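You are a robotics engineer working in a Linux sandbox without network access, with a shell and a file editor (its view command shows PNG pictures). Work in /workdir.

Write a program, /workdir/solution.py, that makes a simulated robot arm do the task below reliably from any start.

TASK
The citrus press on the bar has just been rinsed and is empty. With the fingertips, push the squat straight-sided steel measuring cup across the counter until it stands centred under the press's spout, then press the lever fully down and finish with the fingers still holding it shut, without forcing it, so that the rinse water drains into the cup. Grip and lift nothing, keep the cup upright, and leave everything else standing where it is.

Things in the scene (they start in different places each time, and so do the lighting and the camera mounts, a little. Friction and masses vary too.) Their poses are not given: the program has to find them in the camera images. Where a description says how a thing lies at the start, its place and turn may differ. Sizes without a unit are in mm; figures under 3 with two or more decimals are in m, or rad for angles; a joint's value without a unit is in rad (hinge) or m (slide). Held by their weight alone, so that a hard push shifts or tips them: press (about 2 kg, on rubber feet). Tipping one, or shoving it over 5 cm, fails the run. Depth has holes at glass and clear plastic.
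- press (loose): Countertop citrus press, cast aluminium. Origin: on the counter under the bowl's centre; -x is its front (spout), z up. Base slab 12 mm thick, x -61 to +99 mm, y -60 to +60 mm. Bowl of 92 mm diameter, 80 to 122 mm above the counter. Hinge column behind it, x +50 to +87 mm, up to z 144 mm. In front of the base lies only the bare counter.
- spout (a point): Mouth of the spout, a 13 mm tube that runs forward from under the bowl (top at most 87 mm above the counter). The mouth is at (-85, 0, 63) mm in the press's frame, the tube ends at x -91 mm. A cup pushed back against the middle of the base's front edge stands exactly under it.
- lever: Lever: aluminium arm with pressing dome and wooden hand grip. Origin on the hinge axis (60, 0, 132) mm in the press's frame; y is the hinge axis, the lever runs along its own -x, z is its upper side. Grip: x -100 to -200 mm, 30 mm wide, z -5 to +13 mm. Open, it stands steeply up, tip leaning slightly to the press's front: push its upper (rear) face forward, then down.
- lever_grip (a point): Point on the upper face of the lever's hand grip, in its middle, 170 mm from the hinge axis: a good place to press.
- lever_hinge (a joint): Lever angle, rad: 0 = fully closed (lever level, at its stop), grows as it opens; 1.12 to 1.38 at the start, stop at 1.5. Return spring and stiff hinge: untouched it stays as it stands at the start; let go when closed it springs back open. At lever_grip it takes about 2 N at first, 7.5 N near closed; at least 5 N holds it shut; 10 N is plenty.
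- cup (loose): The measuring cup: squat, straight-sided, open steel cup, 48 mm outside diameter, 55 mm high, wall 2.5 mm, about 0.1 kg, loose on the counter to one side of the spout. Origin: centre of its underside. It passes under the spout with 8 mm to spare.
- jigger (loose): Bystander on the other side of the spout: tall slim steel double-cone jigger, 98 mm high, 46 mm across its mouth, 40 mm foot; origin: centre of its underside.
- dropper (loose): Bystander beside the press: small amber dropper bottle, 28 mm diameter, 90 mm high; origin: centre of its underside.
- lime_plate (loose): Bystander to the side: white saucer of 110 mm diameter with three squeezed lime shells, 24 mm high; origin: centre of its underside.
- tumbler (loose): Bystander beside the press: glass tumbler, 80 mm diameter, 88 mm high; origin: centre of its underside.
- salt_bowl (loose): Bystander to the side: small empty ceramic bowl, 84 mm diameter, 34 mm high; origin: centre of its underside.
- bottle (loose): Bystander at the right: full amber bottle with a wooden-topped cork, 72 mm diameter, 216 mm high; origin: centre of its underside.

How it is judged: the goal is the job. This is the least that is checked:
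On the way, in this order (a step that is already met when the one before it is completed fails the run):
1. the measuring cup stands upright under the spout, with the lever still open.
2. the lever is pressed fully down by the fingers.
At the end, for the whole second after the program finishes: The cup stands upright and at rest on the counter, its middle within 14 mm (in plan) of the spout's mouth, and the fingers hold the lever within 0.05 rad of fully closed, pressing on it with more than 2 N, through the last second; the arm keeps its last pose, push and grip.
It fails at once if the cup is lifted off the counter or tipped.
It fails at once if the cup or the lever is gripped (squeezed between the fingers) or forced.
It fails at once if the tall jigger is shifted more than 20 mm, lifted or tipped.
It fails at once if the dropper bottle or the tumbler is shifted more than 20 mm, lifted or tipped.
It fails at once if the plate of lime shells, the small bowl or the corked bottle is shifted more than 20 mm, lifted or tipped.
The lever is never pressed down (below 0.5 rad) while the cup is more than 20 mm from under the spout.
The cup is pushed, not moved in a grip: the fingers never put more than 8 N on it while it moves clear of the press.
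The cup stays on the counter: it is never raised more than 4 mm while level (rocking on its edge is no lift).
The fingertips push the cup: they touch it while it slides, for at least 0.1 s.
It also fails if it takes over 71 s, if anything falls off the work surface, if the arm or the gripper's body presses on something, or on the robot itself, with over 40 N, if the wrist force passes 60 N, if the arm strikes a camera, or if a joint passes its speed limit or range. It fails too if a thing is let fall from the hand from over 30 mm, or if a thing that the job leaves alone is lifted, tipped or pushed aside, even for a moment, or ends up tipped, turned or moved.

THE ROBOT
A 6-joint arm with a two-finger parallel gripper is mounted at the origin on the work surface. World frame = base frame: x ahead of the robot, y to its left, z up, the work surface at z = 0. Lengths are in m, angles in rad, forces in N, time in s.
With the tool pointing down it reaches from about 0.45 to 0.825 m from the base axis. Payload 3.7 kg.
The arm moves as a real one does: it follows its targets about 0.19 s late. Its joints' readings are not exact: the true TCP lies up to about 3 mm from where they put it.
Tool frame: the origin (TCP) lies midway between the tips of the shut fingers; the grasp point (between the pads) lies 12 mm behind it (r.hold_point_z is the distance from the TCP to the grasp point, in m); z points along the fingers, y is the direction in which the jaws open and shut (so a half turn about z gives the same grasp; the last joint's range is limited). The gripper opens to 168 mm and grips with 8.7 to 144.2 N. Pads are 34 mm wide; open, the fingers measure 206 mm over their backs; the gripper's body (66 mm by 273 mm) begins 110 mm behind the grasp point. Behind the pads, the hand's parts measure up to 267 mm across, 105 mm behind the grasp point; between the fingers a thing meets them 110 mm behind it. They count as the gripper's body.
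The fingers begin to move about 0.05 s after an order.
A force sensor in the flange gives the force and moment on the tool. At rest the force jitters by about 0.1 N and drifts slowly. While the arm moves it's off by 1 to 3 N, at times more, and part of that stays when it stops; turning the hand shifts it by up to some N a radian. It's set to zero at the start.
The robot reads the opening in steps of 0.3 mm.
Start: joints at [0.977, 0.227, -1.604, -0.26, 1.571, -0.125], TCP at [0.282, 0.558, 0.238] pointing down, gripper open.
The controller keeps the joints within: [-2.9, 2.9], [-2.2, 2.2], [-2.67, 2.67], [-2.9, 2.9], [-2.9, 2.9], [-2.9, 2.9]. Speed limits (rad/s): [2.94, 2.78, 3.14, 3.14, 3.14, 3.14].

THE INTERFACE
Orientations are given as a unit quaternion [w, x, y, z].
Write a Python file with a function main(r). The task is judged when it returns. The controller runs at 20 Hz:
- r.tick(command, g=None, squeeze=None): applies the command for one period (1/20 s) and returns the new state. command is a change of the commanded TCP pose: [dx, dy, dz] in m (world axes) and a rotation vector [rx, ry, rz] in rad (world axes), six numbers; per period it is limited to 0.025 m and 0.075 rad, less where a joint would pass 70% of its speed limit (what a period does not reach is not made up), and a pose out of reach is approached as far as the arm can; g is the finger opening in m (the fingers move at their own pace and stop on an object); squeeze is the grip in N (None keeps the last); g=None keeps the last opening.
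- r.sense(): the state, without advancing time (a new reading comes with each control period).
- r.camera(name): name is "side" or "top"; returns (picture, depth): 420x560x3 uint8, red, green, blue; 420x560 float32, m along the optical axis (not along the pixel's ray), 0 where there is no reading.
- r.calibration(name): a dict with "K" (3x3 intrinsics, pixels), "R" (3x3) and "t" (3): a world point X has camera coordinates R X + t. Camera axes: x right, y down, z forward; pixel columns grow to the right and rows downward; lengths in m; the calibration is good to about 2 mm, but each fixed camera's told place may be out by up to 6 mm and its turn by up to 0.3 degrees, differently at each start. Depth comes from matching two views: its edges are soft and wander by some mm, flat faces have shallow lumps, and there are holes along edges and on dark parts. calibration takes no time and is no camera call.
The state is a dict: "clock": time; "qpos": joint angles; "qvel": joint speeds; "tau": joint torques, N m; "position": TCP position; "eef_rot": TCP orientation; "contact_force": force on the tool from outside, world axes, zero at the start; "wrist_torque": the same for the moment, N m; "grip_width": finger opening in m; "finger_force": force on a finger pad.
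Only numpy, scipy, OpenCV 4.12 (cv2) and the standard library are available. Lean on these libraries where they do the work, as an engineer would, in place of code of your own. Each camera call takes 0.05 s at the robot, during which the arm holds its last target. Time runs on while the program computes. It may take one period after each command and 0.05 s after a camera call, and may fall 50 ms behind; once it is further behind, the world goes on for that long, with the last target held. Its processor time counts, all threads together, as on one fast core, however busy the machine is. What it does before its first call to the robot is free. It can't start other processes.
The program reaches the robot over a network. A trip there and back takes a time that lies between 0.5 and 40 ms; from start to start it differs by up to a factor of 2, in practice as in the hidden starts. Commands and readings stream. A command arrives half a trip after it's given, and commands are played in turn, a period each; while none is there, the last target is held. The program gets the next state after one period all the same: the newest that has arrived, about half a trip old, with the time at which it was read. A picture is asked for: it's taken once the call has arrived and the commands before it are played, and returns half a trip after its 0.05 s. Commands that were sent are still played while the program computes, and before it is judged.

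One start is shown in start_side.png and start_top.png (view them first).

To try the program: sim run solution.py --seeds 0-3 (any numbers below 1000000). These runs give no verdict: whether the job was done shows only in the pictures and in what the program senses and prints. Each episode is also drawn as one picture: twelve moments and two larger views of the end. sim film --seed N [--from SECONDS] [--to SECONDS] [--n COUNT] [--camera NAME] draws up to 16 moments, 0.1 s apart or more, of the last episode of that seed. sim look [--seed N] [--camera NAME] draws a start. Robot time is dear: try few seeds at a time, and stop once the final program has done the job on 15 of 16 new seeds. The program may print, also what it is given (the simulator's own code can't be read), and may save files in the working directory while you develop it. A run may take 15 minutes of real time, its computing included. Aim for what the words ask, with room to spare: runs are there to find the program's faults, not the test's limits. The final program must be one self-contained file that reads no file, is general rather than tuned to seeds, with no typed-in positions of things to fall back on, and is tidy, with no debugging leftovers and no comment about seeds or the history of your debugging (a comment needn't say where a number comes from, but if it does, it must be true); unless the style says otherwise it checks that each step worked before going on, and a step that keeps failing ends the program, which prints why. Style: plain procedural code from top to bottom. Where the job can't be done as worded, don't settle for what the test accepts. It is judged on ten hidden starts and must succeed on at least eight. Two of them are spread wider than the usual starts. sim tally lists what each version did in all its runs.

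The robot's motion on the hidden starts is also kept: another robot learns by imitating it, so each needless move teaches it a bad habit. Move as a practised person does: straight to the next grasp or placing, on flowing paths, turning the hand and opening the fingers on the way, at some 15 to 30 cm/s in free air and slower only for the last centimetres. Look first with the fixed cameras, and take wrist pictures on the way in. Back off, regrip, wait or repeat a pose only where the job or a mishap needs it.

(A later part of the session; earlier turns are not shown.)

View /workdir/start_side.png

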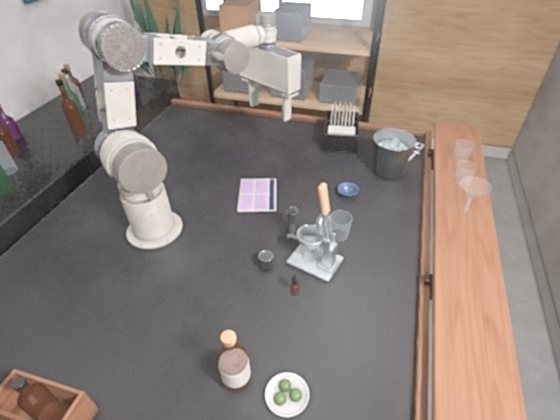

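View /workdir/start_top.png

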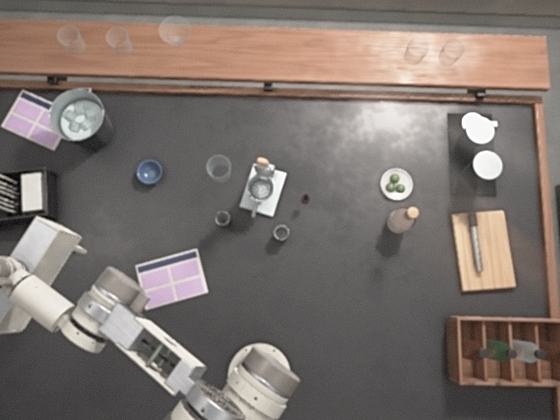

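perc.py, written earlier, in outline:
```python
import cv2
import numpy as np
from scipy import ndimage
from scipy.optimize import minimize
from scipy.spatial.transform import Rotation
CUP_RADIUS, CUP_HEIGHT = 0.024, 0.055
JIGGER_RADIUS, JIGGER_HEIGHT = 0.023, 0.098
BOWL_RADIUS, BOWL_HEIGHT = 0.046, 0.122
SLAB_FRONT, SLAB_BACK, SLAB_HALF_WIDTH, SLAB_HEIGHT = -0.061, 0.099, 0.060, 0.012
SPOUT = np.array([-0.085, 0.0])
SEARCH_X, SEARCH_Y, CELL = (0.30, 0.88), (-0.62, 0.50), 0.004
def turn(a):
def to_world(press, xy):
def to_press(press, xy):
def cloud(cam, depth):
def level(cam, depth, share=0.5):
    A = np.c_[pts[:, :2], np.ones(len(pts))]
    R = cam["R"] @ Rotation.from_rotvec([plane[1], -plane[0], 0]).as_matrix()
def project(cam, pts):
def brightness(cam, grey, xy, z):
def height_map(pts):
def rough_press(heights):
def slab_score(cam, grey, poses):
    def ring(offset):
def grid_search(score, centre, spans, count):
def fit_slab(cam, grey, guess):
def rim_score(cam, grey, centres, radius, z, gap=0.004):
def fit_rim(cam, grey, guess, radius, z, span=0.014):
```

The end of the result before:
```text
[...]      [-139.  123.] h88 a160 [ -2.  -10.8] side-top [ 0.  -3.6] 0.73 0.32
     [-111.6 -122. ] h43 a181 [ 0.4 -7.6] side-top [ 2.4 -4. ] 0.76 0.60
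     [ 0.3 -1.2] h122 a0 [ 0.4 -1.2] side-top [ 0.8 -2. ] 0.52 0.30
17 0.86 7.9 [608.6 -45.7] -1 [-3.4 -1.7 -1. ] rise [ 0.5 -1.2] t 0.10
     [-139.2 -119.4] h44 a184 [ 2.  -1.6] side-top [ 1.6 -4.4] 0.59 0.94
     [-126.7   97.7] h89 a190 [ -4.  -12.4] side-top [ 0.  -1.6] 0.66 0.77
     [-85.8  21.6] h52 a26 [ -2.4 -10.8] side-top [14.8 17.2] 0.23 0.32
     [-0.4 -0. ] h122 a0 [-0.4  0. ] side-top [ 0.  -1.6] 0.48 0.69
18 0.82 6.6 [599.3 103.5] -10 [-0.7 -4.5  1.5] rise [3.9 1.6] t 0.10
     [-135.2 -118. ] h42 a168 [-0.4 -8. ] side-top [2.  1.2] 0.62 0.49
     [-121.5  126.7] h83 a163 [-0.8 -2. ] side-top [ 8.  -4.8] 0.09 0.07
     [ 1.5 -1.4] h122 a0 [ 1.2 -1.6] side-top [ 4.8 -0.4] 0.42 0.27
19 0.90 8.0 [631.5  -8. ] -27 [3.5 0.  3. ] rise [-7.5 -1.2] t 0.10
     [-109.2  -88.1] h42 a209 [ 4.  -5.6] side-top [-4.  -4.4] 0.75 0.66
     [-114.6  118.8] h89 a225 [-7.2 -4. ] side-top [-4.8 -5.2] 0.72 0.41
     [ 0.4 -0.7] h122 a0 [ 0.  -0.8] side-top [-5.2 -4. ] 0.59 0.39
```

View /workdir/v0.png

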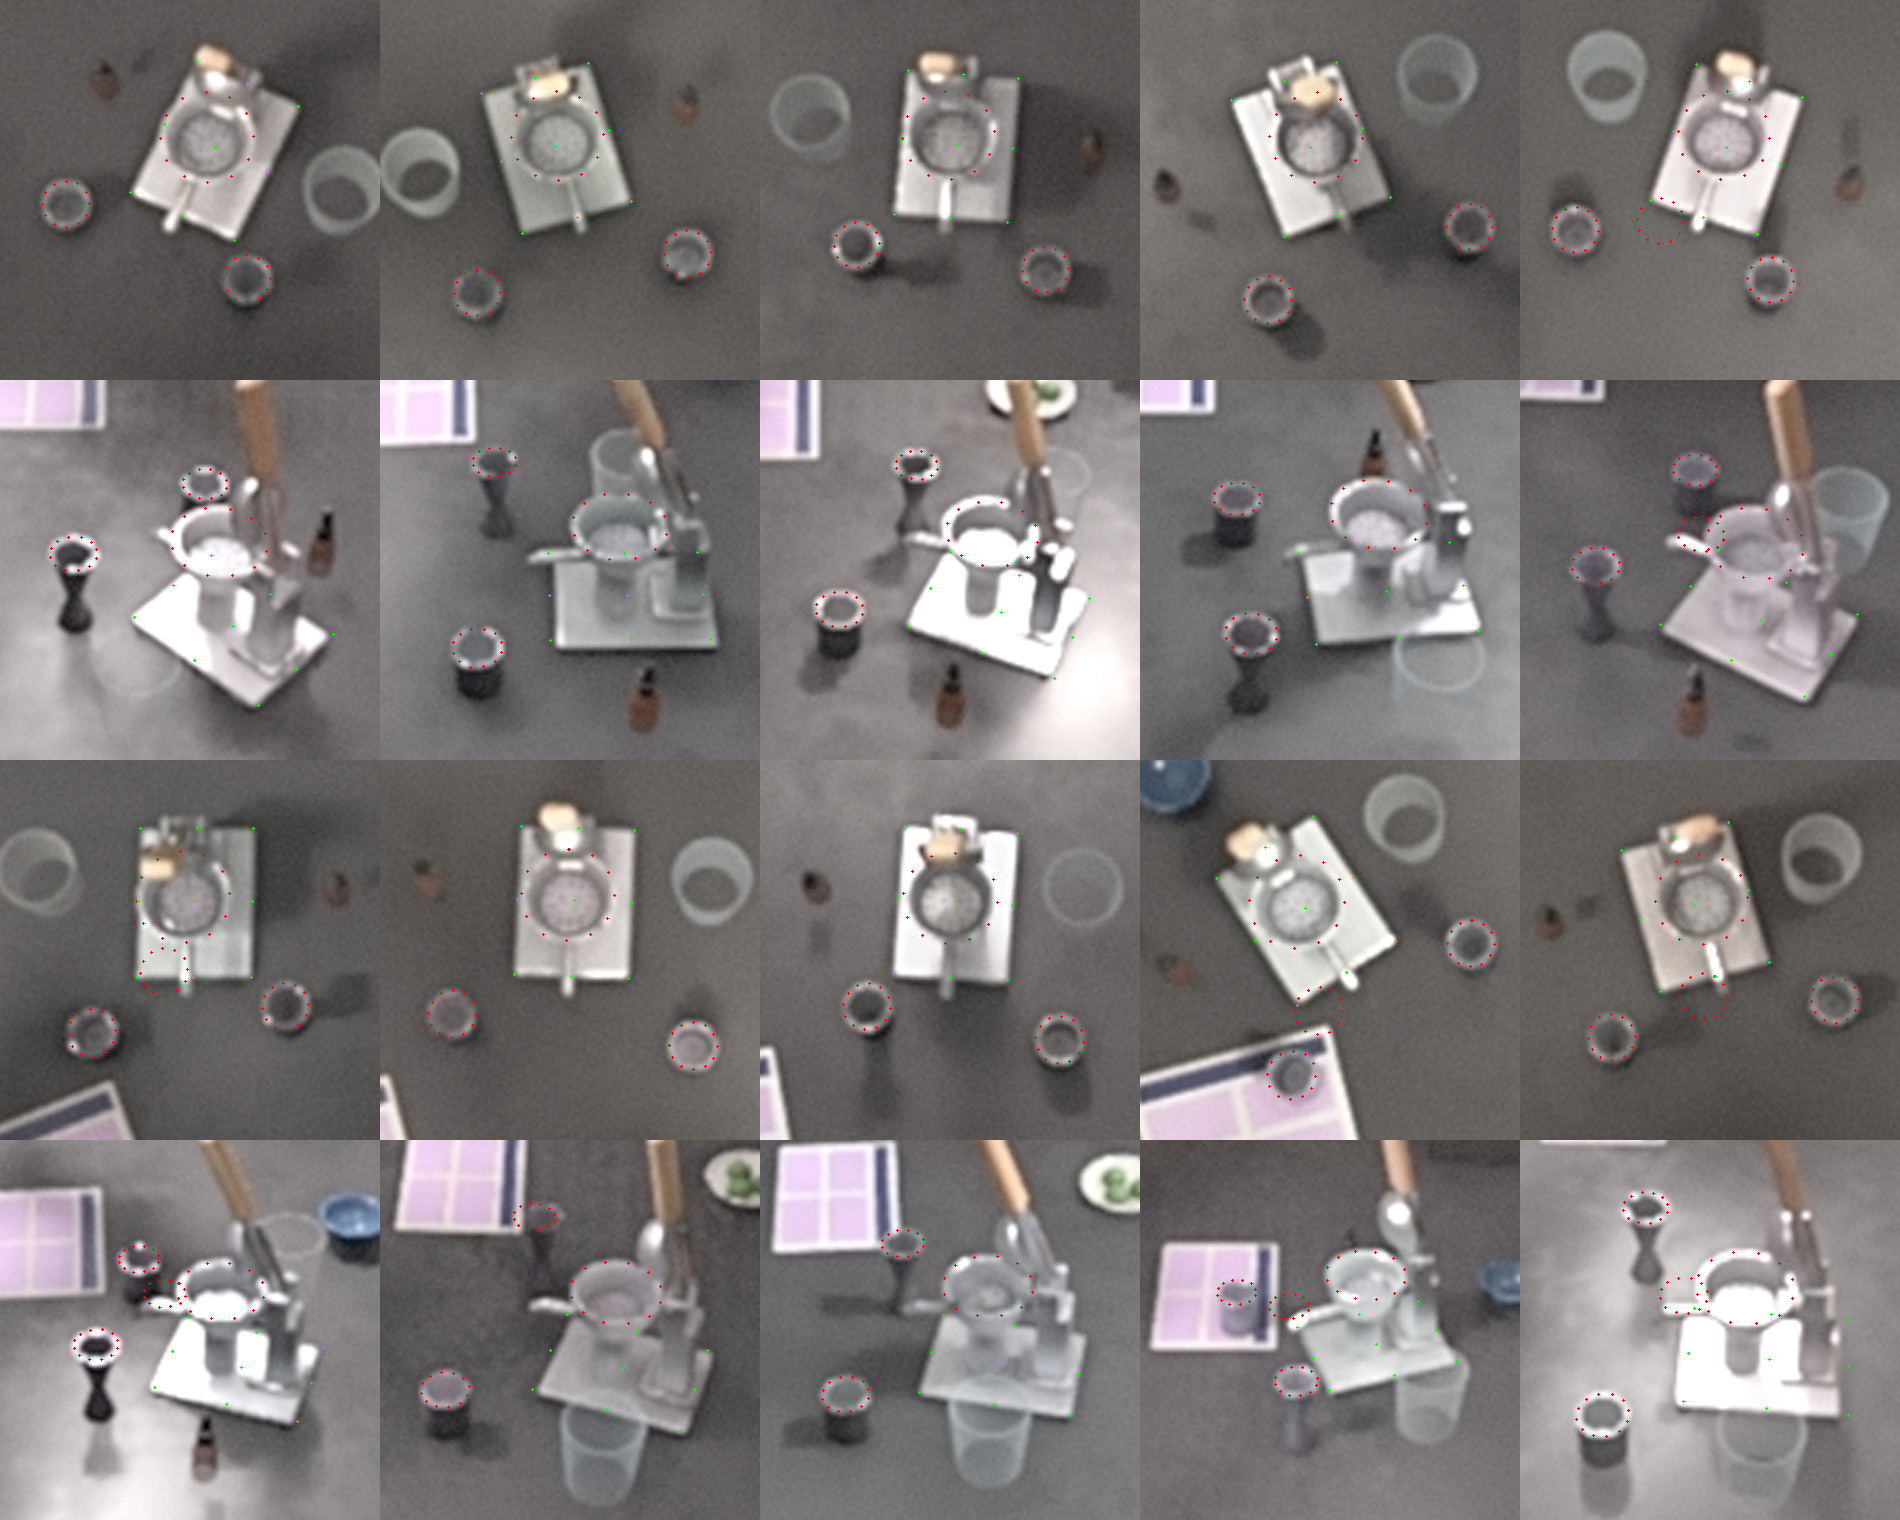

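```bash
cd /workdir; cat > t2.py <<'E'
from perc import *
import pickle
np.set_printoptions(precision=1,suppress=True,linewidth=200)
rows=[]
for n in('top','side'):
  row=[]
  for s in (0,1,3,4,10):
    d=pickle.load(open(f'data/s{s}.pkl','rb')); cam=level(d['c'+n],d[n][0][1])
    g=np.stack(np.mgrid[-190:190,-190:190],-1)*-.0007
    im=np.stack([brightness(cam,d[n][0][0][...,k].astype(np.float32),g,0.0) for k in(2,1,0)],-1).clip(0,255).astype(np.uint8).copy()
    for a in np.arange(0,6.28,.2): cv2.circle(im,(int(190+np.cos(a)*100/.7),int(190+np.sin(a)*100/.7)),1,(0,0,255),-1)
    row.append(im)
  rows.append(np.hstack(row))
cv2.imwrite('v.png',np.vstack(rows))
E
python3 t2.py
```

View /workdir/v.png

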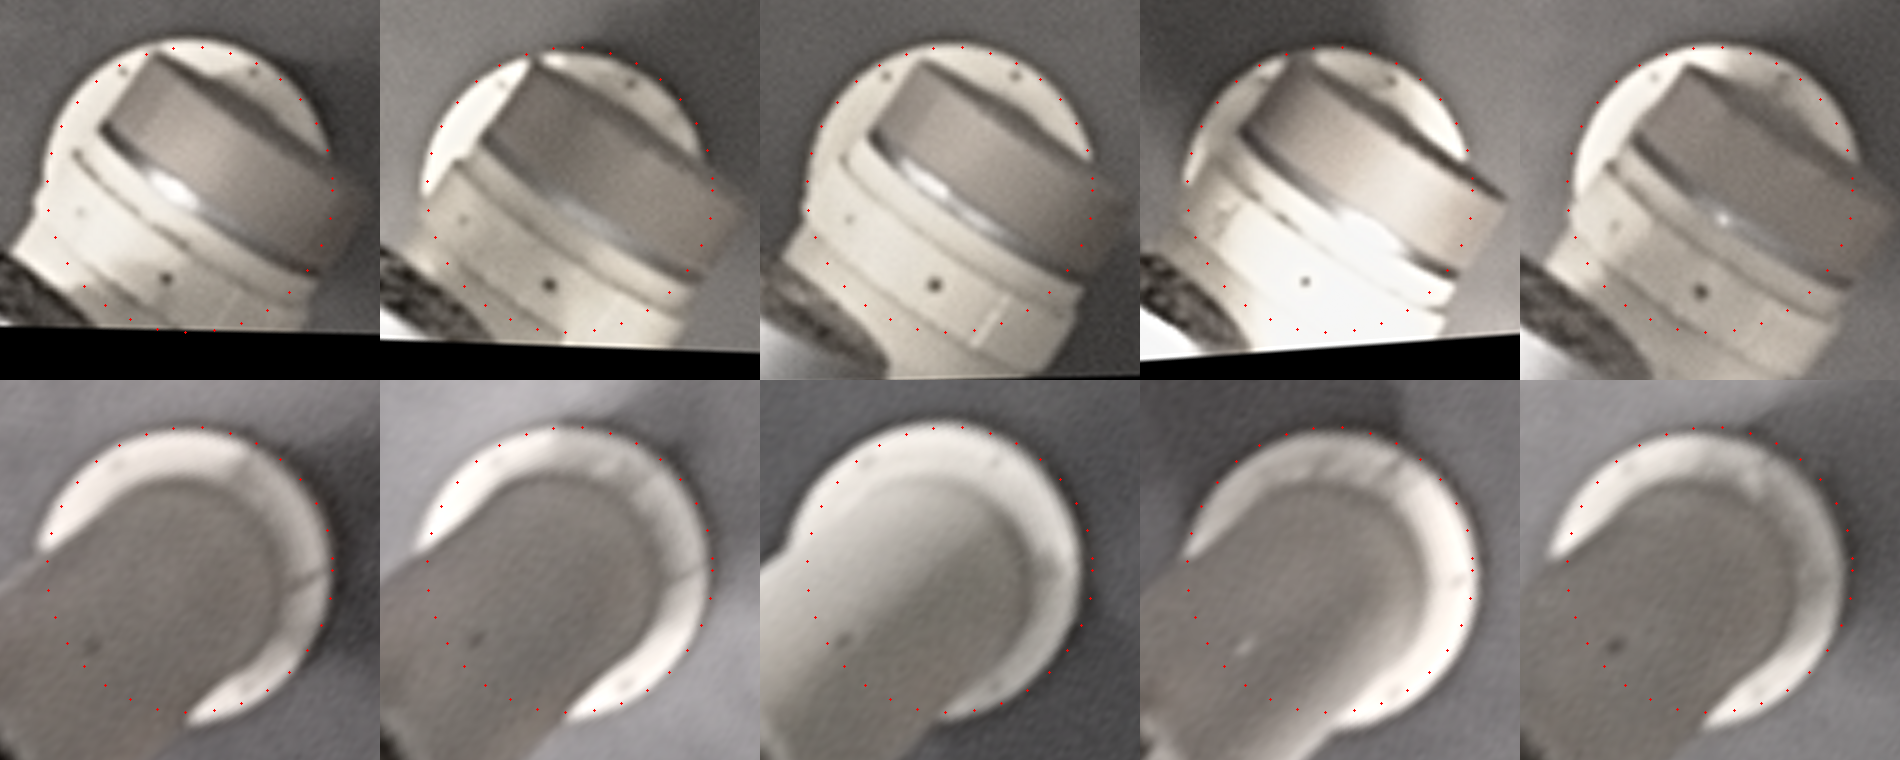

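```bash
cd /workdir; cat >> perc.py <<'E'

def fit_flange(cam, grey, radius=0.1, height=0.012):
    eye = -cam["R"].T @ cam["t"]
    a = np.arctan2(eye[1], eye[0]) + np.linspace(-1, 1, 60) * (1.4 if eye[2]>1.3 else 1.9)
    spokes = np.c_[np.cos(a), np.sin(a)]
    z = np.where(spokes @ eye[:2] > radius, 0, height)
    def score(c):
        inner, outer = (brightness(cam, grey, c[:, None] + spokes * (radius + k), z[:,None]) for k in (-0.003, 0.003))
        step = inner - outer
        return (step / np.sqrt(abs(step) + 10)).mean(1)
    c, s = grid_search(score, np.zeros(2), (0.016, 0.016), 17)
    return grid_search(score, c, (0.002, 0.002), 11)
E
cat > t3.py <<'E'
from perc import *
import pickle
np.set_printoptions(precision=1,suppress=True,linewidth=200)
Ds=[pickle.load(open(f'data/s{s}.pkl','rb')) for s in range(20)]
for share,rad,hh in((.5,.099,.012),(.5,.1,.012),(.5,.101,.012),(.5,.102,.012),(.5,.1,.018),(0,.1,.012),(1,.1,.012)):
  O=[]
  for d in Ds:
    cams={n:level(d['c'+n],d[n][0][1],share) for n in('top','side')}
    grey={n:cv2.cvtColor(d[n][0][0],cv2.COLOR_RGB2GRAY).astype(np.float32) for n in cams}
    H=height_map(np.vstack([cloud(cams[n],d[n][0][1]*cams[n]['scale']) for n in cams])); sc,p=rough_press(H)
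    c=[b for b in blobs(H,p) if b[1]<.07 and b[2]>100][0][0]
    f=[fit_rim(cams[n],grey[n],c,.024,.055,.022)[0] for n in cams]
    F=[fit_flange(cams[n],grey[n],rad,hh) for n in cams]
    O.append(np.r_[F[0][0],F[1][0],f[1]-f[0],f[1]-f[0]-F[1][0]+F[0][0],F[0][1]/1e3,F[1][1]/1e3]*1e3)
  O=np.array(O); print(share,rad,hh,'mean',O.mean(0),'std',O.std(0))
  if (share,rad,hh)==(.5,.1,.012): print(O)
E
python3 t3.py
```

```text
0.5 0.099 0.012 mean [ 1.2  0.6 -2.6  1.3  0.3 -1.6  4.2 -2.2  9.2  8.4] std [3.8 2.6 2.7 3.9 3.8 4.4 1.6 2.2 0.6 0.5]
0.5 0.1 0.012 mean [-0.   0.8 -3.4  2.2  0.3 -1.6  3.7 -3.   9.2  8.5] std [3.8 2.6 2.6 4.  3.8 4.4 1.6 2.2 0.6 0.6]
[[ 5.6  2.  -1.6  2.8 -3.6 -2.8  3.6 -3.6  9.5  8.1]
 [-3.2  3.6  0.   4.   9.6 -6.   6.4 -6.4  8.6  7.3]
 [ 5.2 -0.4 -0.8  5.2 -2.4  2.8  3.6 -2.8  9.6  8.6]
 [ 2.  -0.4  2.   8.8  2.8  4.   2.8 -5.2  9.3  8.9]
 [-0.4  2.  -4.  -3.2  0.8 -5.6  4.4 -0.4  8.3  8.6]
 [ 3.2  2.4 -6.4  0.4 -8.  -3.6  1.6 -1.6  9.6  8.5]
 [-6.   2.8 -4.   9.6  4.8 -0.4  2.8 -7.2  8.9  8.5]
 [-4.8 -2.8 -4.   1.2  2.4  0.   1.6 -4.   9.1  8.8]
 [ 1.2 -1.6 -2.8  0.  -0.8 -0.4  3.2 -2.   9.8  8.8]
 [ 6.4  4.4 -3.2 -2.  -3.6 -7.2  6.  -0.8  9.3  8.2]
 [ 2.  -5.6 -4.4  7.2 -1.2 11.2  5.2 -1.6  9.2  7.4]
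 [-6.  -0.8 -4.8 -0.8  6.  -3.2  4.8 -3.2  8.7  8.6]
 [-3.6  0.  -8.4  1.2 -0.8  2.4  4.   1.2 10.2  9.2]
 [-0.8  4.  -3.6  4.  -0.4 -2.4  2.4 -2.4  7.6  7.5]
 [-1.6  3.2 -2.4 -2.4  0.  -8.8  0.8 -3.2 10.   9. ]
 [ 3.2 -0.8  0.   4.4 -0.8 -0.4  2.4 -5.6  8.8  9.3]
 [-3.2 -1.6 -4.4 -5.6  2.4 -4.   3.6 -0.   9.6  9.1]
 [-4.   4.4 -8.8  6.   1.6 -4.4  6.4 -6.   9.2  8.3]
 [ 0.  -1.2 -3.2  3.6  2.   1.2  5.2 -3.6  8.5  8.5]
 [ 4.   2.  -3.2 -0.4 -4.  -4.4  3.2 -2.   9.7  9.2]]
0.5 0.101 0.012 mean [-1.3  0.8 -4.2  3.1  0.3 -1.6  3.2 -4.   9.1  8.4] std [3.9 2.6 2.5 3.9 3.8 4.4 1.6 2.2 0.6 0.6]
0.5 0.102 0.012 mean [-2.6  0.9 -5.   4.1  0.3 -1.6  2.8 -4.8  9.1  8.1] std [3.8 2.6 2.6 3.9 3.8 4.4 1.6 2.2 0.6 0.7]
0.5 0.1 0.018 mean [-0.1  0.7 -3.   1.9  0.3 -1.6  3.3 -2.8  9.2  8.1] std [3.9 2.6 2.6 4.  3.8 4.4 1.6 2.2 0.6 0.6]
0 0.1 0.012 mean [-0.1  0.7 -3.3  2.1  0.3 -1.8  3.5 -3.2  9.2  8.5] std [3.8 2.6 3.1 4.  3.9 4.8 1.7 2.  0.6 0.6]
1 0.1 0.012 mean [ 0.   0.8 -3.4  2.2  0.5 -1.5  3.9 -2.9  9.2  8.5] std [3.9 2.6 2.4 4.1 3.9 4.4 1.8 2.1 0.6 0.6]
```

```bash
cd /workdir; sed -i 's/    z = np.where(spokes @ eye\[:2\] > radius, 0, height)/    z = np.full(60, height)/' perc.py; sed -i 's/^for share,rad,hh in(.*//; s/^for share,rad,hh in.*/for share,rad,hh in((.5,.1,.003),(.5,.1,.004),(.5,.1,.005),(.5,.1,.006),(.5,.101,.004),(.5,.101,.006),(.5,.102,.006)):/' t3.py; python3 t3.py
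```

```text
  File "/workdir/t3.py", line 6
    O=[]
IndentationError: unexpected indent
```

```bash
cd /workdir; sed -i '5s/.*/for share,rad,hh in((.5,.1,.003),(.5,.1,.004),(.5,.1,.005),(.5,.1,.006),(.5,.101,.004),(.5,.101,.006),(.5,.102,.006)):/' t3.py; python3 t3.py
```

```text
0.5 0.1 0.003 mean [ 0.2  0.7 -1.7  0.1  0.3 -1.6  2.2 -1.   9.2  8.4] std [3.8 2.6 2.6 4.  3.8 4.4 1.5 2.3 0.6 0.5]
0.5 0.1 0.004 mean [ 0.2  0.7 -1.1 -0.6  0.3 -1.6  1.6 -0.3  9.2  8.4] std [3.8 2.6 2.6 4.  3.8 4.4 1.7 2.2 0.6 0.5]
0.5 0.1 0.005 mean [ 0.3  0.7 -0.3 -1.3  0.3 -1.6  0.9  0.4  9.2  8.4] std [3.8 2.6 2.6 4.  3.8 4.4 1.6 2.1 0.6 0.5]
0.5 0.1 0.006 mean [ 0.3  0.7  0.3 -2.1  0.3 -1.6  0.4  1.3  9.2  8.4] std [3.7 2.6 2.6 4.  3.8 4.4 1.6 2.2 0.6 0.5]
0.5 0.101 0.004 mean [-1.   0.8 -1.9  0.6  0.3 -1.6  1.2 -1.4  9.2  8.6] std [3.9 2.6 2.6 4.  3.8 4.4 1.7 2.1 0.6 0.5]
0.5 0.101 0.006 mean [-0.9  0.8 -0.5 -1.1  0.3 -1.6 -0.1  0.2  9.2  8.6] std [3.9 2.6 2.5 4.  3.8 4.4 1.5 2.3 0.6 0.5]
0.5 0.102 0.006 mean [-2.2  0.9 -1.3 -0.1  0.3 -1.6 -0.6 -0.6  9.1  8.6] std [3.8 2.6 2.6 3.9 3.8 4.4 1.5 2.1 0.6 0.6]
```

```bash
cd /workdir; cat > solution.py <<'E'
"""Push the measuring cup under the citrus press's spout, then press the lever and hold it shut.

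The fingers stay shut throughout, so nothing can be gripped. Lengths are in m, angles in rad.
A press pose is (x, y, yaw). A hand pose is (x, y, z, yaw, tilt about world x, tilt about world y),
with the jaws along the world y axis at zero yaw. A waypoint is a hand pose followed by a speed.
"""
import cv2
import numpy as np
from scipy import ndimage
from scipy.interpolate import BSpline
from scipy.spatial.transform import Rotation

# Things
CUP_RADIUS, CUP_HEIGHT = 0.024, 0.055
JIGGER_RADIUS, JIGGER_HEIGHT = 0.023, 0.098
BOWL_RADIUS, BOWL_HEIGHT = 0.046, 0.122
BOTTLE_RADIUS, BOTTLE_HEIGHT = 0.036, 0.216
SLAB_FRONT, SLAB_BACK, SLAB_HALF_WIDTH, SLAB_HEIGHT = -0.061, 0.099, 0.060, 0.012
SPOUT = np.array([-0.085, 0.0])
HINGE_X, HINGE_Z = 0.060, 0.132
LEVER_LENGTH, LEVER_FACE = 0.200, 0.013

# Robot
PERIOD = 0.05
FLANGE_RADIUS, FLANGE_EDGE_Z = 0.100, 0.005
FINGER_HALF_WIDTH, FINGER_THICKNESS = 0.017, 0.019
HAND_BOXES = [  # in the tool frame: (centre, half sizes) of the shut fingers, their slides, the body, the wrist
    ((0, 0, -0.060), (FINGER_HALF_WIDTH, FINGER_THICKNESS, 0.060)),
    ((0, 0, -0.120), (0.025, 0.070, 0.004)),
    ((0, 0, -0.187), (0.033, 0.137, 0.065)),
    ((0, 0, -0.330), (0.050, 0.050, 0.080)),
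]

# Height map of the counter within reach
MAP_CORNER, MAP_SHAPE, CELL = np.array([0.22, -0.66]), (170, 290), 0.004

# Motion
FAST, PUSH_SPEED, TOUCH_SPEED, LEVER_SPEED, ACCELERATION = 0.28, 0.08, 0.05, 0.16, 0.6
PUSH_Z = 0.013
CUP_GOAL = SPOUT - [0.0015, 0]  # just short of the slab, so that the cup does not scrape along it
CUP_TOLERANCE = 0.007
PRESS_RADIUS, PRESS_LEAN = 0.178, 0.08


class Failure(Exception):
    """A step did not work; the message says why."""


# ---------------------------------------------------------------- geometry

def direction(angle):
    return np.stack([np.cos(angle), np.sin(angle)], -1)


def turn(angle):
    return np.array([[np.cos(angle), -np.sin(angle)], [np.sin(angle), np.cos(angle)]])


def to_world(press, xy):
    return press[:2] + np.asarray(xy) @ turn(press[2]).T


def to_press(press, xy):
    return (np.asarray(xy) - press[:2]) @ turn(press[2])


def lever_point(angle, along, above):
    """(x, z) in the press's frame of a point given in the lever's frame."""
    c, s = np.cos(angle), np.sin(angle)
    return HINGE_X - along * c + above * s, HINGE_Z + along * s + above * c


def grid_search(score, centre, spans, count):
    axes = [np.linspace(-span, span, count) for span in spans]
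    tries = centre + np.stack(np.meshgrid(*axes), -1).reshape(-1, len(spans))
    scores = score(tries)
    return tries[scores.argmax()], scores.max()


# ---------------------------------------------------------------- cameras

def to_grey(picture):
    return cv2.cvtColor(picture, cv2.COLOR_RGB2GRAY).astype(np.float32)


def cloud(cam, depth):
    v, u = np.nonzero(depth)
    rays = np.c_[u, v, np.ones(len(u))] @ np.linalg.inv(cam["K"]).T
    return (rays * (depth[v, u] * cam["depth_scale"])[:, None] - cam["t"]) @ cam["R"]


def brightness(cam, grey, xy, z):
    """Grey values at which the camera sees an (n, m, 2) array of places at height z."""
    points = np.concatenate([xy, np.full(xy.shape[:-1] + (1,), z)], -1)
    pixels = (points @ cam["R"].T + cam["t"]) @ cam["K"].T
    return cv2.remap(grey, (pixels[..., :2] / pixels[..., 2:]).astype(np.float32), None, cv2.INTER_CUBIC)


def edge_score(inside, outside):
    """How well each row of samples follows an edge that is brighter on its inside."""
    step = inside - outside
    return (step / np.sqrt(abs(step) + 10)).mean(1)


def shift_camera(cam, xy):
    """The camera moved so that everything it sees moves by xy."""
    return {**cam, "t": cam["t"] - cam["R"] @ np.r_[xy, 0]}


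def correct_camera(told, grey, depth):
    """Correct a calibration: the counter is level at z = 0 and the robot's flange is at the origin."""
    points = cloud({**told, "depth_scale": 1.0}, depth)[::3]
    points = points[(abs(points - [0.42, 0, 0]) < [0.42, 0.65, 0.035]).all(1)]
    design = np.c_[points[:, :2], np.ones(len(points))]
    flat = np.ones(len(points), bool)
    for band in (0.015, 0.009, 0.008, 0.008):
        plane = np.linalg.lstsq(design[flat], points[flat, 2], rcond=None)[0]
        flat = abs(design @ plane - points[:, 2]) < band
    eye = -told["R"].T @ told["t"]
    seen_height = eye[2] - plane @ [eye[0], eye[1], 1]
    eye[2] = (eye[2] + seen_height) / 2  # the told height and the depth scale are about equally uncertain
    R = told["R"] @ Rotation.from_rotvec([plane[1], -plane[0], 0]).as_matrix()
    cam = {"K": told["K"], "R": R, "t": -R @ eye, "depth_scale": eye[2] / seen_height}

    overhead = np.hypot(*eye[:2]) < eye[2] / 2  # from overhead the shoulder hides more of the flange
    spokes = direction(np.arctan2(eye[1], eye[0]) + np.linspace(-1, 1, 60) * (1.4 if overhead else 1.9))

    def score(centres):
        return edge_score(*(brightness(cam, grey, centres[:, None] + spokes * (FLANGE_RADIUS + d), FLANGE_EDGE_Z)
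                            for d in (-0.003, 0.003)))

    centre, _ = grid_search(score, np.zeros(2), (0.016, 0.016), 17)
    centre, quality = grid_search(score, centre, (0.002, 0.002), 11)
    return shift_camera(cam, -centre) if quality > 4 else cam


# ---------------------------------------------------------------- finding things

def height_map(points):
    cells = np.round((points[:, :2] - MAP_CORNER) / CELL).astype(int)
    inside = ((cells >= 0) & (cells < MAP_SHAPE)).all(1)
    heights = np.zeros(MAP_SHAPE, np.float32)
    np.maximum.at(heights, tuple(cells[inside].T), points[inside, 2])
    return cv2.morphologyEx(heights, cv2.MORPH_CLOSE, np.ones((3, 3)))


def map_places():
    return np.stack(np.indices(MAP_SHAPE), -1) * CELL + MAP_CORNER


def match_press(heights):
    """Rough press pose, from matching its height profile against the map."""
    half = 28
    grid = np.stack(np.mgrid[-half:half + 1, -half:half + 1], -1) * CELL
    clipped = np.minimum(heights, 0.14)
    best, press = 0, None
    for yaw in np.radians(np.arange(-78, 79, 6)):
        x, y = np.moveaxis(grid @ turn(yaw), -1, 0)
        model = np.zeros(x.shape, np.float32)
        model[(x > SLAB_FRONT) & (x < SLAB_BACK) & (abs(y) < SLAB_HALF_WIDTH)] = SLAB_HEIGHT
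        model[(x > -0.091) & (x < 0) & (abs(y) < 0.008)] = 0.075
        model[np.hypot(x, y) < BOWL_RADIUS] = 0.115
        model[(x > 0.02) & (x < 0.087) & (abs(y) < 0.025)] = 0.14
        _, score, _, (j, i) = cv2.minMaxLoc(cv2.matchTemplate(clipped, model, cv2.TM_CCOEFF_NORMED))
        if score > best:
            best, press = score, np.r_[MAP_CORNER + np.array([i + half, j + half]) * CELL, yaw]
    if best < 0.6:
        raise Failure("nothing on the counter has the shape of the press")
    return press


def fit_slab(cam, grey, press):
    """Refine the press pose on the outline of its bright base slab."""
    along, across = np.linspace(SLAB_FRONT + 0.004, SLAB_BACK - 0.004, 30), np.linspace(0.016, 0.056, 10)
    edges = ([(x + 1j * side * SLAB_HALF_WIDTH, 1j * side) for side in (-1, 1) for x in along]
             + [(SLAB_FRONT + 1j * side * y, -1) for side in (-1, 1) for y in across]
             + [(SLAB_BACK + 1j * side * y, 1) for side in (-1, 1) for y in across[4:]])
    outline, outward = np.array(edges).T

    def score(poses):
        samples = []
        for d in (-0.0025, 0.0025):
            w = poses[:, :1] + 1j * poses[:, 1:2] + np.exp(1j * poses[:, 2:]) * (outline + d * outward)
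            samples.append(brightness(cam, grey, np.stack([w.real, w.imag], -1), 0.75 * SLAB_HEIGHT))
        return edge_score(*samples)

    for spans, count in (((0.014, 0.014, 0.24), 13), ((0.003, 0.003, 0.04), 7), ((0.001, 0.001, 0.012), 7)):
        press, quality = grid_search(score, press, spans, count)
    if quality < 2.5:
        raise Failure("the outline of the press's base cannot be made out")
    return press


def fit_rim(cam, grey, guess, radius, z, span=0.024):
    """Centre of the thin bright rim of a vessel near guess, and the fit's quality (up to 1)."""
    spokes = direction(np.linspace(0, 2 * np.pi, 40, endpoint=False))

    def score(centres):
        inner, rim, outer = (brightness(cam, grey, centres[:, None] + spokes * (radius - 0.00125 + d), z)
                             for d in (-0.004, 0, 0.004))
        return np.tanh((2 * rim - inner - outer) / 50).mean(1)

    centre, _ = grid_search(score, guess, (span, span), round(span / 0.001) + 1)
    return grid_search(score, centre, (0.002, 0.002), 11)


def blobs(heights, mask, min_cells):
    """(centre, height) of each connected patch of the mask."""
    labels, count = ndimage.label(mask, np.ones((3, 3)))
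    places = map_places()
    patches = (labels == k for k in range(1, count + 1))
    return [(places[p].mean(0), np.percentile(heights[p], 90)) for p in patches if p.sum() >= min_cells]


def find_cup(cam, grey, heights, press):
    """Of the things in front of the press that are too low for the jigger, the one with the cup's rim."""
    x, y = np.moveaxis(to_press(press, map_places()), -1, 0)
    on_press = (x > SLAB_FRONT - 0.002) & (abs(y) < SLAB_HALF_WIDTH + 0.005) | (x > -0.105) & (abs(y) < 0.02)
    in_front = (x > -0.30) & (x < -0.02) & (abs(y) < 0.28) & ~on_press
    fits = [fit_rim(cam, grey, centre, CUP_RADIUS, CUP_HEIGHT)
            for centre, height in blobs(heights, in_front & (heights > 0.022), 60) if height < 0.072]
    cup, quality = max(fits, key=lambda fit: fit[1], default=(None, 0))
    if quality < 0.3:
        raise Failure("the measuring cup cannot be found in front of the press")
    return cup


def find_lever_angle(points, press):
    x, y = to_press(press, points[:, :2]).T
    forward, up = HINGE_X - x, points[:, 2] - HINGE_Z
    reach = np.hypot(forward, up)
    on_grip = (abs(y) < 0.02) & (reach > 0.11) & (reach < LEVER_LENGTH) & (up > 0.05)
    if on_grip.sum() < 10:
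        raise Failure("the lever is not seen standing open")
    return np.median(np.arctan2(up, forward)[on_grip]) - 0.025  # the grip's middle lies above the lever's axis


def cylinder(centre, radius, low, high):
    ring = centre + radius * direction(np.linspace(0, 2 * np.pi, 24, endpoint=False))
    return np.vstack([np.c_[ring, np.full(len(ring), z)] for z in np.linspace(low, high, 5)])


def obstacle_points(points, press, lever_angle, cup):
    """Points that the hand must keep clear of: a model of the press, and whatever else stands around."""
    steps = np.linspace(0, 1, 12)
    slab = [(SLAB_FRONT + (SLAB_BACK - SLAB_FRONT) * a, SLAB_HALF_WIDTH * (2 * b - 1), SLAB_HEIGHT)
            for a in steps for b in steps]
    spout = [(-0.091 + 0.045 * a, y, z) for a in steps for y in (-0.007, 0.007) for z in (0.063, 0.087)]
    lever = []
    for along in steps * LEVER_LENGTH:
        half_width, underside = (0.04, -0.03) if 0.02 < along < 0.10 else (0.015, -0.005)  # dome, or arm and grip
        for above in (underside, LEVER_FACE):
            x, z = lever_point(lever_angle, along, above)
            lever += [(x, y, z) for y in (-half_width, 0, half_width)]
    model = np.vstack([slab, spout, lever, cylinder([0, 0], BOWL_RADIUS, 0.08, BOWL_HEIGHT),
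                       cylinder([0.068, 0], 0.03, 0.02, 0.144)])
    parts = [np.c_[to_world(press, model[:, :2]), model[:, 2]]]

    heights, places = height_map(points), map_places()
    x, y = np.moveaxis(to_press(press, places), -1, 0)
    others = (((abs(x) > 0.11) | (abs(y) > 0.02)) & ((abs(x - 0.02) > 0.09) | (abs(y) > 0.07))
              & (np.linalg.norm(places - cup, axis=-1) > CUP_RADIUS + 0.02))
    raised = ndimage.binary_opening(others & (heights > 0.018) & (heights < BOTTLE_HEIGHT + 0.02))
    raised[::2] = raised[:, ::2] = False
    parts += [np.c_[places[raised], heights[raised] * share] for share in (0.3, 1)]
    for cork, height in blobs(heights, others & (heights > BOTTLE_HEIGHT - 0.025), 15):
        if abs(height - BOTTLE_HEIGHT) < 0.025:  # the bottle's glass gives no depth
            parts += [cylinder(cork, BOTTLE_RADIUS, 0.02, 0.15), cylinder(cork, 0.02, 0.15, BOTTLE_HEIGHT)]
    return np.vstack(parts)


def survey(r):
    """Look with both cameras. Returns them corrected, the press, its lever's angle, the cup and the obstacles."""
    shots = {name: r.camera(name) for name in ("top", "side")}
    cams, greys, points = {}, {}, {}
    for name, (picture, depth) in shots.items():
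        greys[name] = to_grey(picture)
        cams[name] = correct_camera(r.calibration(name), greys[name], depth)
        points[name] = cloud(cams[name], depth)
    both = np.vstack(list(points.values()))
    heights = height_map(both)
    press = fit_slab(cams["top"], greys["top"], match_press(heights))
    cup = find_cup(cams["top"], greys["top"], heights, press)
    lever_angle = find_lever_angle(both, press)
    obstacles = obstacle_points(points["top"], press, lever_angle, cup)

    # The cameras still differ a little on where the rims are: they meet half way.
    gaps, weights = [], []
    for centre, radius, z in ((cup, CUP_RADIUS, CUP_HEIGHT), (press[:2], BOWL_RADIUS, BOWL_HEIGHT)):
        seen, quality = fit_rim(cams["side"], greys["side"], centre, radius, z, 0.008)
        gaps.append(seen - centre)
        weights.append(max(quality, 0.01) ** 2)
    half_gap = np.average(gaps, axis=0, weights=weights) / 2
    cams = {"top": shift_camera(cams["top"], half_gap), "side": shift_camera(cams["side"], -half_gap)}
    return cams, press + np.r_[half_gap, 0], lever_angle, cup + half_gap, obstacles + np.r_[half_gap, 0]


# ---------------------------------------------------------------- paths

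def orientation(poses):
    poses = np.atleast_2d(poses)
    zero = np.zeros((len(poses), 1))
    return (Rotation.from_rotvec(np.c_[poses[:, 4:6], zero]) * Rotation.from_rotvec(np.c_[zero, zero, poses[:, 3]])
            * Rotation.from_rotvec([np.pi, 0, 0]))


def waypoint(xy, z, heading, lean, speed):
    """Jaws square to the heading; the fingertips lead the wrist along the heading by the angle lean."""
    return np.r_[xy, z, heading, lean * np.sin(heading), -lean * np.cos(heading), speed]


def nearest_yaw(yaw, to):
    """A half turn of the hand gives the same fingers: take the yaw that needs the least turning."""
    return yaw - np.pi * np.round((yaw - to) / np.pi)


def curve(waypoints, count):
    """Smooth curve from the first waypoint to the last, rounding the corners between."""
    knots = np.r_[0, 0, np.linspace(0, 1, len(waypoints) - 1), 1, 1]
    return BSpline(knots, np.array(waypoints), 2)(np.linspace(0, 1, count))


def timed(waypoints):
    """Hand poses along the curve, one per period, from rest to rest within the speeds and the acceleration."""
    path = curve(waypoints, 400)
    moves = np.diff(path[:, :6], axis=0) * [1, 1, 1, 0.25, 0.25, 0.25]
    lengths = np.linalg.norm(moves, axis=1) + 1e-9
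    bend = np.linalg.norm(np.diff(moves / lengths[:, None], axis=0), axis=1) / lengths[1:] + 1e-9
    limit = np.r_[0, np.minimum(path[1:-1, 6] ** 2, ACCELERATION / bend), 0]
    gain = 2 * ACCELERATION * np.r_[0, np.cumsum(lengths)]
    speed = np.sqrt(np.minimum(gain + np.minimum.accumulate(limit - gain),
                               np.minimum.accumulate((limit + gain)[::-1])[::-1] - gain).clip(0))
    times = np.r_[0, np.cumsum(2 * lengths / (speed[1:] + speed[:-1]))]
    ticks = np.linspace(0, times[-1], int(times[-1] / PERIOD) + 2)[1:]
    return np.stack([np.interp(ticks, times, column) for column in path[:, :6].T], -1)


def clearance(waypoints, obstacles):
    """Least distance between the hand, moving along the curve, and the obstacles."""
    poses = curve(waypoints, 48)
    near = (obstacles[:, :2] > poses[:, :2].min(0) - 0.2) & (obstacles[:, :2] < poses[:, :2].max(0) + 0.2)
    local = ((obstacles[near.all(1)] - poses[:, None, :3]) @ orientation(poses).as_matrix()).astype(np.float32)
    gaps = (np.maximum(abs(local - np.float32(centre)) - np.float32(half), 0) for centre, half in HAND_BOXES)
    return np.sqrt(min(np.einsum("ijk,ijk->ij", gap, gap).min(initial=1) for gap in gaps))


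def first_clear(options, wanted, what):
    """The first of the (clearance, waypoints) options with the wanted clearance, or else the clearest."""
    best = (0, None)
    for option in options:
        if option[0] >= wanted:
            return option[1]
        best = max(best, option, key=lambda o: o[0])
    if best[0] < 0.004:
        raise Failure(f"there is no room {what}")
    return best[1]


def push_options(pose, press, cup, obstacles):
    """Pushes that bring the cup to its goal: the straight one first, then ever more bowed ones.

    The hand is held crosswise and leans back more and more, so that its long body passes first
    what stands behind the cup and then the lever. Only the lower edge of the fingertips touches.
    """
    goal = to_world(press, CUP_GOAL)
    way = goal - cup
    low = obstacles[obstacles[:, 2] < CUP_HEIGHT, :2]
    low = low[np.linalg.norm(low - goal, axis=1) > CUP_RADIUS + 0.03]
    for bow in (0, 0.15, -0.15, 0.3, -0.3, 0.45, -0.45):
        middle = cup + way / 2 + bow * np.array([-way[1], way[0]])
        route = curve([cup, middle, goal], 8)
        if to_press(press, route)[1:, 0].max() > max(SPOUT[0], to_press(press, cup)[0]):
            continue
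        if np.linalg.norm(low[:, None] - route[1:], axis=-1).min(initial=1) < CUP_RADIUS + 0.004:
            continue
        tangents = np.linspace(middle - cup, goal - middle, len(route))
        headings = np.unwrap(np.arctan2(tangents[:, 1], tangents[:, 0]))
        for first_lean, last_lean in ((0.12, 0.32), (0.32, 0.32), (0.05, 0.4)):
            stroke = np.array([
                waypoint(place - direction(heading) * (CUP_RADIUS + FINGER_HALF_WIDTH * np.cos(lean)),
                         PUSH_Z, heading, lean, PUSH_SPEED)
                for place, heading, lean in zip(route, headings, np.linspace(first_lean, last_lean, len(route)))])
            stroke[[0, -1], 6] = TOUCH_SPEED
            back = -direction(headings[0])
            landing = [waypoint(stroke[0, :2] + back * distance, z, headings[0], first_lean, speed)
                       for distance, z, speed in ((0.018, 0.06, 0.18), (0.016, PUSH_Z, 0.08))]
            push = np.vstack([landing, stroke])
            push[:, 3] += nearest_yaw(headings[0], press[2] - np.pi / 2) - headings[0]
            yield clearance(push, obstacles), push


def transit_options(pose, first, obstacles):
    """Ways from the present pose to above the first waypoint of a push, lowest first."""
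    start = np.r_[pose, FAST]
    for z in (0.12, 0.17, 0.22, 0.27, 0.32):
        hover = np.r_[first[:2], z, first[3:6], FAST]
        for share in (0.5, 0.8):
            middle = start + share * (hover - start)
            middle[2] = max(middle[2], z)
            yield clearance([start, middle, hover, first], obstacles), [start, middle, hover]


def lever_waypoint(press, angle, speed, aside=0.0):
    """Jaws along the lever, with the front edge of the fingertips on the grip's upper face at this angle."""
    x, z = lever_point(angle, PRESS_RADIUS, LEVER_FACE)
    xy = to_world(press, [x + FINGER_THICKNESS * np.cos(PRESS_LEAN), aside])
    point = waypoint(xy, z + FINGER_THICKNESS * np.sin(PRESS_LEAN), press[2], PRESS_LEAN, speed)
    point[3] -= np.pi / 2
    return point


def rise_options(pose, press, lever_angle, obstacles):
    """Ways from the end of a push up past the lever's side to just behind its grip, tightest first."""
    start = np.r_[pose, 0.12]
    away = pose[:2] - to_world(press, CUP_GOAL)
    away /= np.linalg.norm(away)
    side = np.sign(to_press(press, pose[:2])[1])
    for width in (0.06, 0.08, 0.10):
        lifted = [start + np.r_[away * distance, z, 0, 0, 0, more]
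                  for distance, z, more in ((0.012, 0.015, 0.06), (width - 0.035, 0.17, FAST - 0.12))]
        beside = lever_waypoint(press, lever_angle, FAST, side * width)
        behind = lever_waypoint(press, lever_angle + 0.2, 0.15, side * 0.02)
        way = [start, *lifted, beside, behind, lever_waypoint(press, lever_angle + 0.12, 0.1)]
        yield clearance(way, obstacles), way


# ---------------------------------------------------------------- moving

def step(r, pose, target):
    turning = (orientation(target) * orientation(pose).inv()).as_rotvec()[0]
    return r.tick(np.r_[target[:3] - pose[:3], turning], g=0.0, squeeze=10)


def follow(r, pose, waypoints):
    for target in timed(waypoints):
        step(r, pose, target)
        pose = target
    return pose
E
cat > t4.py <<'E'
from solution import *
import pickle,time,sys,glob
np.set_printoptions(precision=1,suppress=True,linewidth=200)
class F:
    def __init__(s,d): s.d=d
    def camera(s,n): return s.d[n][0]
    def calibration(s,n): return s.d['c'+n]
pose=np.array([.282,.557,.238,np.radians(63.1),0,0])
for s in range(20):
    d=pickle.load(open(f'data/s{s}.pkl','rb')); t0=time.process_time()
    cams,press,la,cup,ob=survey(F(d)); t1=time.process_time()
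    o=list(push_options(pose,press,cup,ob)); push=first_clear(o,.012,'')
    t=list(transit_options(pose,push[0],ob)); ri=list(rise_options(push[-1,:6],press,la,ob))
    b=ob[abs(ob[:,2]-.216)<.003]; b=b[b[:,1]<-.3].mean(0)[:2]
    print(s,press[:2]*1e3,'%.2f'%la,to_press(press,cup)*1e3,len(ob),'bot',b*1e3,'yaw %.0f'%np.degrees(push[0,3]),np.array([x[0] for x in o[:3]])*1e3,np.array([x[0] for x in t])*1e3,np.array([x[0] for x in ri])*1e3,'%.2f'%(t1-t0))
E
OMP_NUM_THREADS=1 python3 t4.py
```

```text
0 [604.5 -42.7] 1.37 [-107.5  108. ] 1080 bot [ 513.5 -519.1] yaw -105 [13.1 13.1 13.7] [111.4 111.4 111.4 111.4 111.4 111.4 111.4 111.4 111.4 111.4] [13.1 13.1 13.1] 0.19
1 [620.1  -0.7] 1.22 [-139.3  -96.1] 1090 bot [ 503.3 -475.8] yaw -104 [21.6 21.6 22. ] [ 24.8  24.7  23.5  23.   36.1  39.9  74.7  79.4 115.1 121.4] [17.7 21.6 21.6] 0.17
2 [643.7  34.1] 1.29 [-117.8 -104.8] 1118 bot [ 508.3 -478.3] yaw -115 [15.6 15.6 16.1] [ 57.9  57.6  55.8  55.2  57.   62.1  81.2  94.2 114.4 115.1] [15.6 15.6 15.6] 0.16
3 [639.5 -11.5] 1.15 [-125.2  101.2] 1094 bot [ 436.5 -450.1] yaw -46 [17.6 17.6 18.1] [117.9 117.9 117.9 117.9 117.9 117.9 117.9 117.9 117.9 117.9] [17.6 17.6 17.6] 0.17
4 [649.3 -65.5] 1.31 [-124.8  119.4] 1060 bot [ 504.2 -495.5] yaw -86 [16.1 16.1 16.6] [130.3 130.3 130.3 130.3 130.3 130.3 130.3 130.3 130.3 130.3] [16.1 16.1 16.1] 0.16
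5 [563.  120.5] 1.14 [-124.9   97.6] 1120 bot [ 442.3 -519.6] yaw -73 [17.9 17.9 18.4] [37.3 37.3 38.6 38.6 39.3 39.3 58.5 53.5 78.7 75. ] [17.9 17.9 17.9] 0.18
6 [568.2  31. ] 1.40 [-134.  -128.7] 1124 bot [ 510.3 -515.3] yaw -112 [17.3 17.3 17.8] [ 75.1  75.4  73.1  74.2  75.6  77.1  96.6  99.  130.2 133.2] [17.2 17.3 17.3] 0.17
7 [551.4  48. ] 1.18 [-126.  -116.6] 1074 bot [ 474.7 -464.7] yaw -107 [16.5 16.5 17.1] [ 15.3  16.5  13.1  14.5  36.3  38.7  75.6  78.2 116.8 120.8] [16.5 16.5 16.5] 0.17
8 [508.1 239.5] 1.35 [-125.6   99.3] 1064 bot [ 465.6 -508.2] yaw -33 [17.9 17.9 18.4] [69.1 69.1 69.1 69.1 69.1 69.1 69.1 69.1 69.1 69.1] [17.4 17.9 17.9] 0.16
9 [586.1 -80.5] 1.31 [-125.7 -107.3] 1072 bot [ 511.7 -515. ] yaw -97 [17.2 17.2 17.7] [ 16.2  16.   14.7  14.9  27.6  29.6  63.7  71.  104.6 115.5] [17.2 17.2 17.2] 0.19
10 [ 614.7 -158.9] 1.31 [-134.6  112.7] 1178 bot [ 495.6 -434.9] yaw -91 [18.7 18.7 19.2] [132.5 132.5 132.5 132.5 132.5 132.5 132.5 132.5 132.5 132.5] [17.5 18.7 18.7] 0.16
11 [538.8 -38.4] 1.21 [-107.9   78.8] 1152 bot [ 440.9 -465. ] yaw -99 [14.9 14.9 15.5] [31.8 32.  49.  49.2 66.2 66.8 87.5 83.2 90.5 90.5] [14.9 14.9 14.9] 0.16
12 [570.8  30.3] 1.23 [-110.1 -128.6] 1114 bot [ 519.  -456.7] yaw -108 [12.8 12.8 13.4] [ 0.   0.  10.3  9.7 22.3 22.3 38.2 33.9 57.1 45.8] [12.8 12.8 12.8] 0.16
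13 [669.1  61.6] 1.19 [-105.8  108.8] 1060 bot [ 491.  -504.2] yaw -114 [12.7 12.7 13.2] [47.6 47.9 55.7 55.8 64.3 64.1 76.5 74.1 88.6 82.1] [12.7 12.7 12.7] 0.16
14 [ 575. -108.] 1.28 [-119.3  -95.5] 1228 bot [ 515.9 -469.8] yaw -89 [16.7 16.7 17.2] [ 0.   0.   0.   0.  15.2 21.  54.  65.5 93.8 93.8] [16.7 16.7 16.7] 0.16
15 [603.3  66.7] 1.29 [-136.9  112. ] 1190 bot [ 519.9 -527.7] yaw -89 [19.3 19.3 19.7] [ 40.1  40.7  57.3  57.6  75.   75.1  97.7  92.8 116.4 107.3] [17.6 19.3 19.3] 0.16
16 [525.4  36.4] 1.30 [-112.  -121.2] 1108 bot [ 505.3 -476.6] yaw -97 [13.4 13.4 14.1] [  6.2   8.4   7.1   6.3  26.2  27.4  67.2  69.  107.1 113.3] [13.4 13.4 13.4] 0.15
17 [613.5 -50.6] 1.20 [-139.2 -119.3] 1076 bot [ 460.6 -500.8] yaw -115 [19.1 19.1 19.5] [ 48.9  48.8  46.3  46.2  53.3  58.5  85.4  86.3 109.5 100. ] [17.9 19.1 19.1] 0.16
18 [600.7 103.9] 1.40 [-134.7 -118. ] 1098 bot [ 493.1 -465.4] yaw -123 [18.3 18.3 18.7] [ 91.6  94.  115.5 122.5 136.1 136.1 136.1 136.1 136.1 136.1] [17.2 18.3 18.3] 0.16
19 [626.8  -8.7] 1.23 [-108.7  -88.9] 1112 bot [ 443.2 -524.4] yaw -131 [14.4 14.4 15. ] [53.  52.5 50.2 49.4 52.1 59.5 76.3 94.8 97.9 97.9] [14.4 14.4 14.4] 0.16
```

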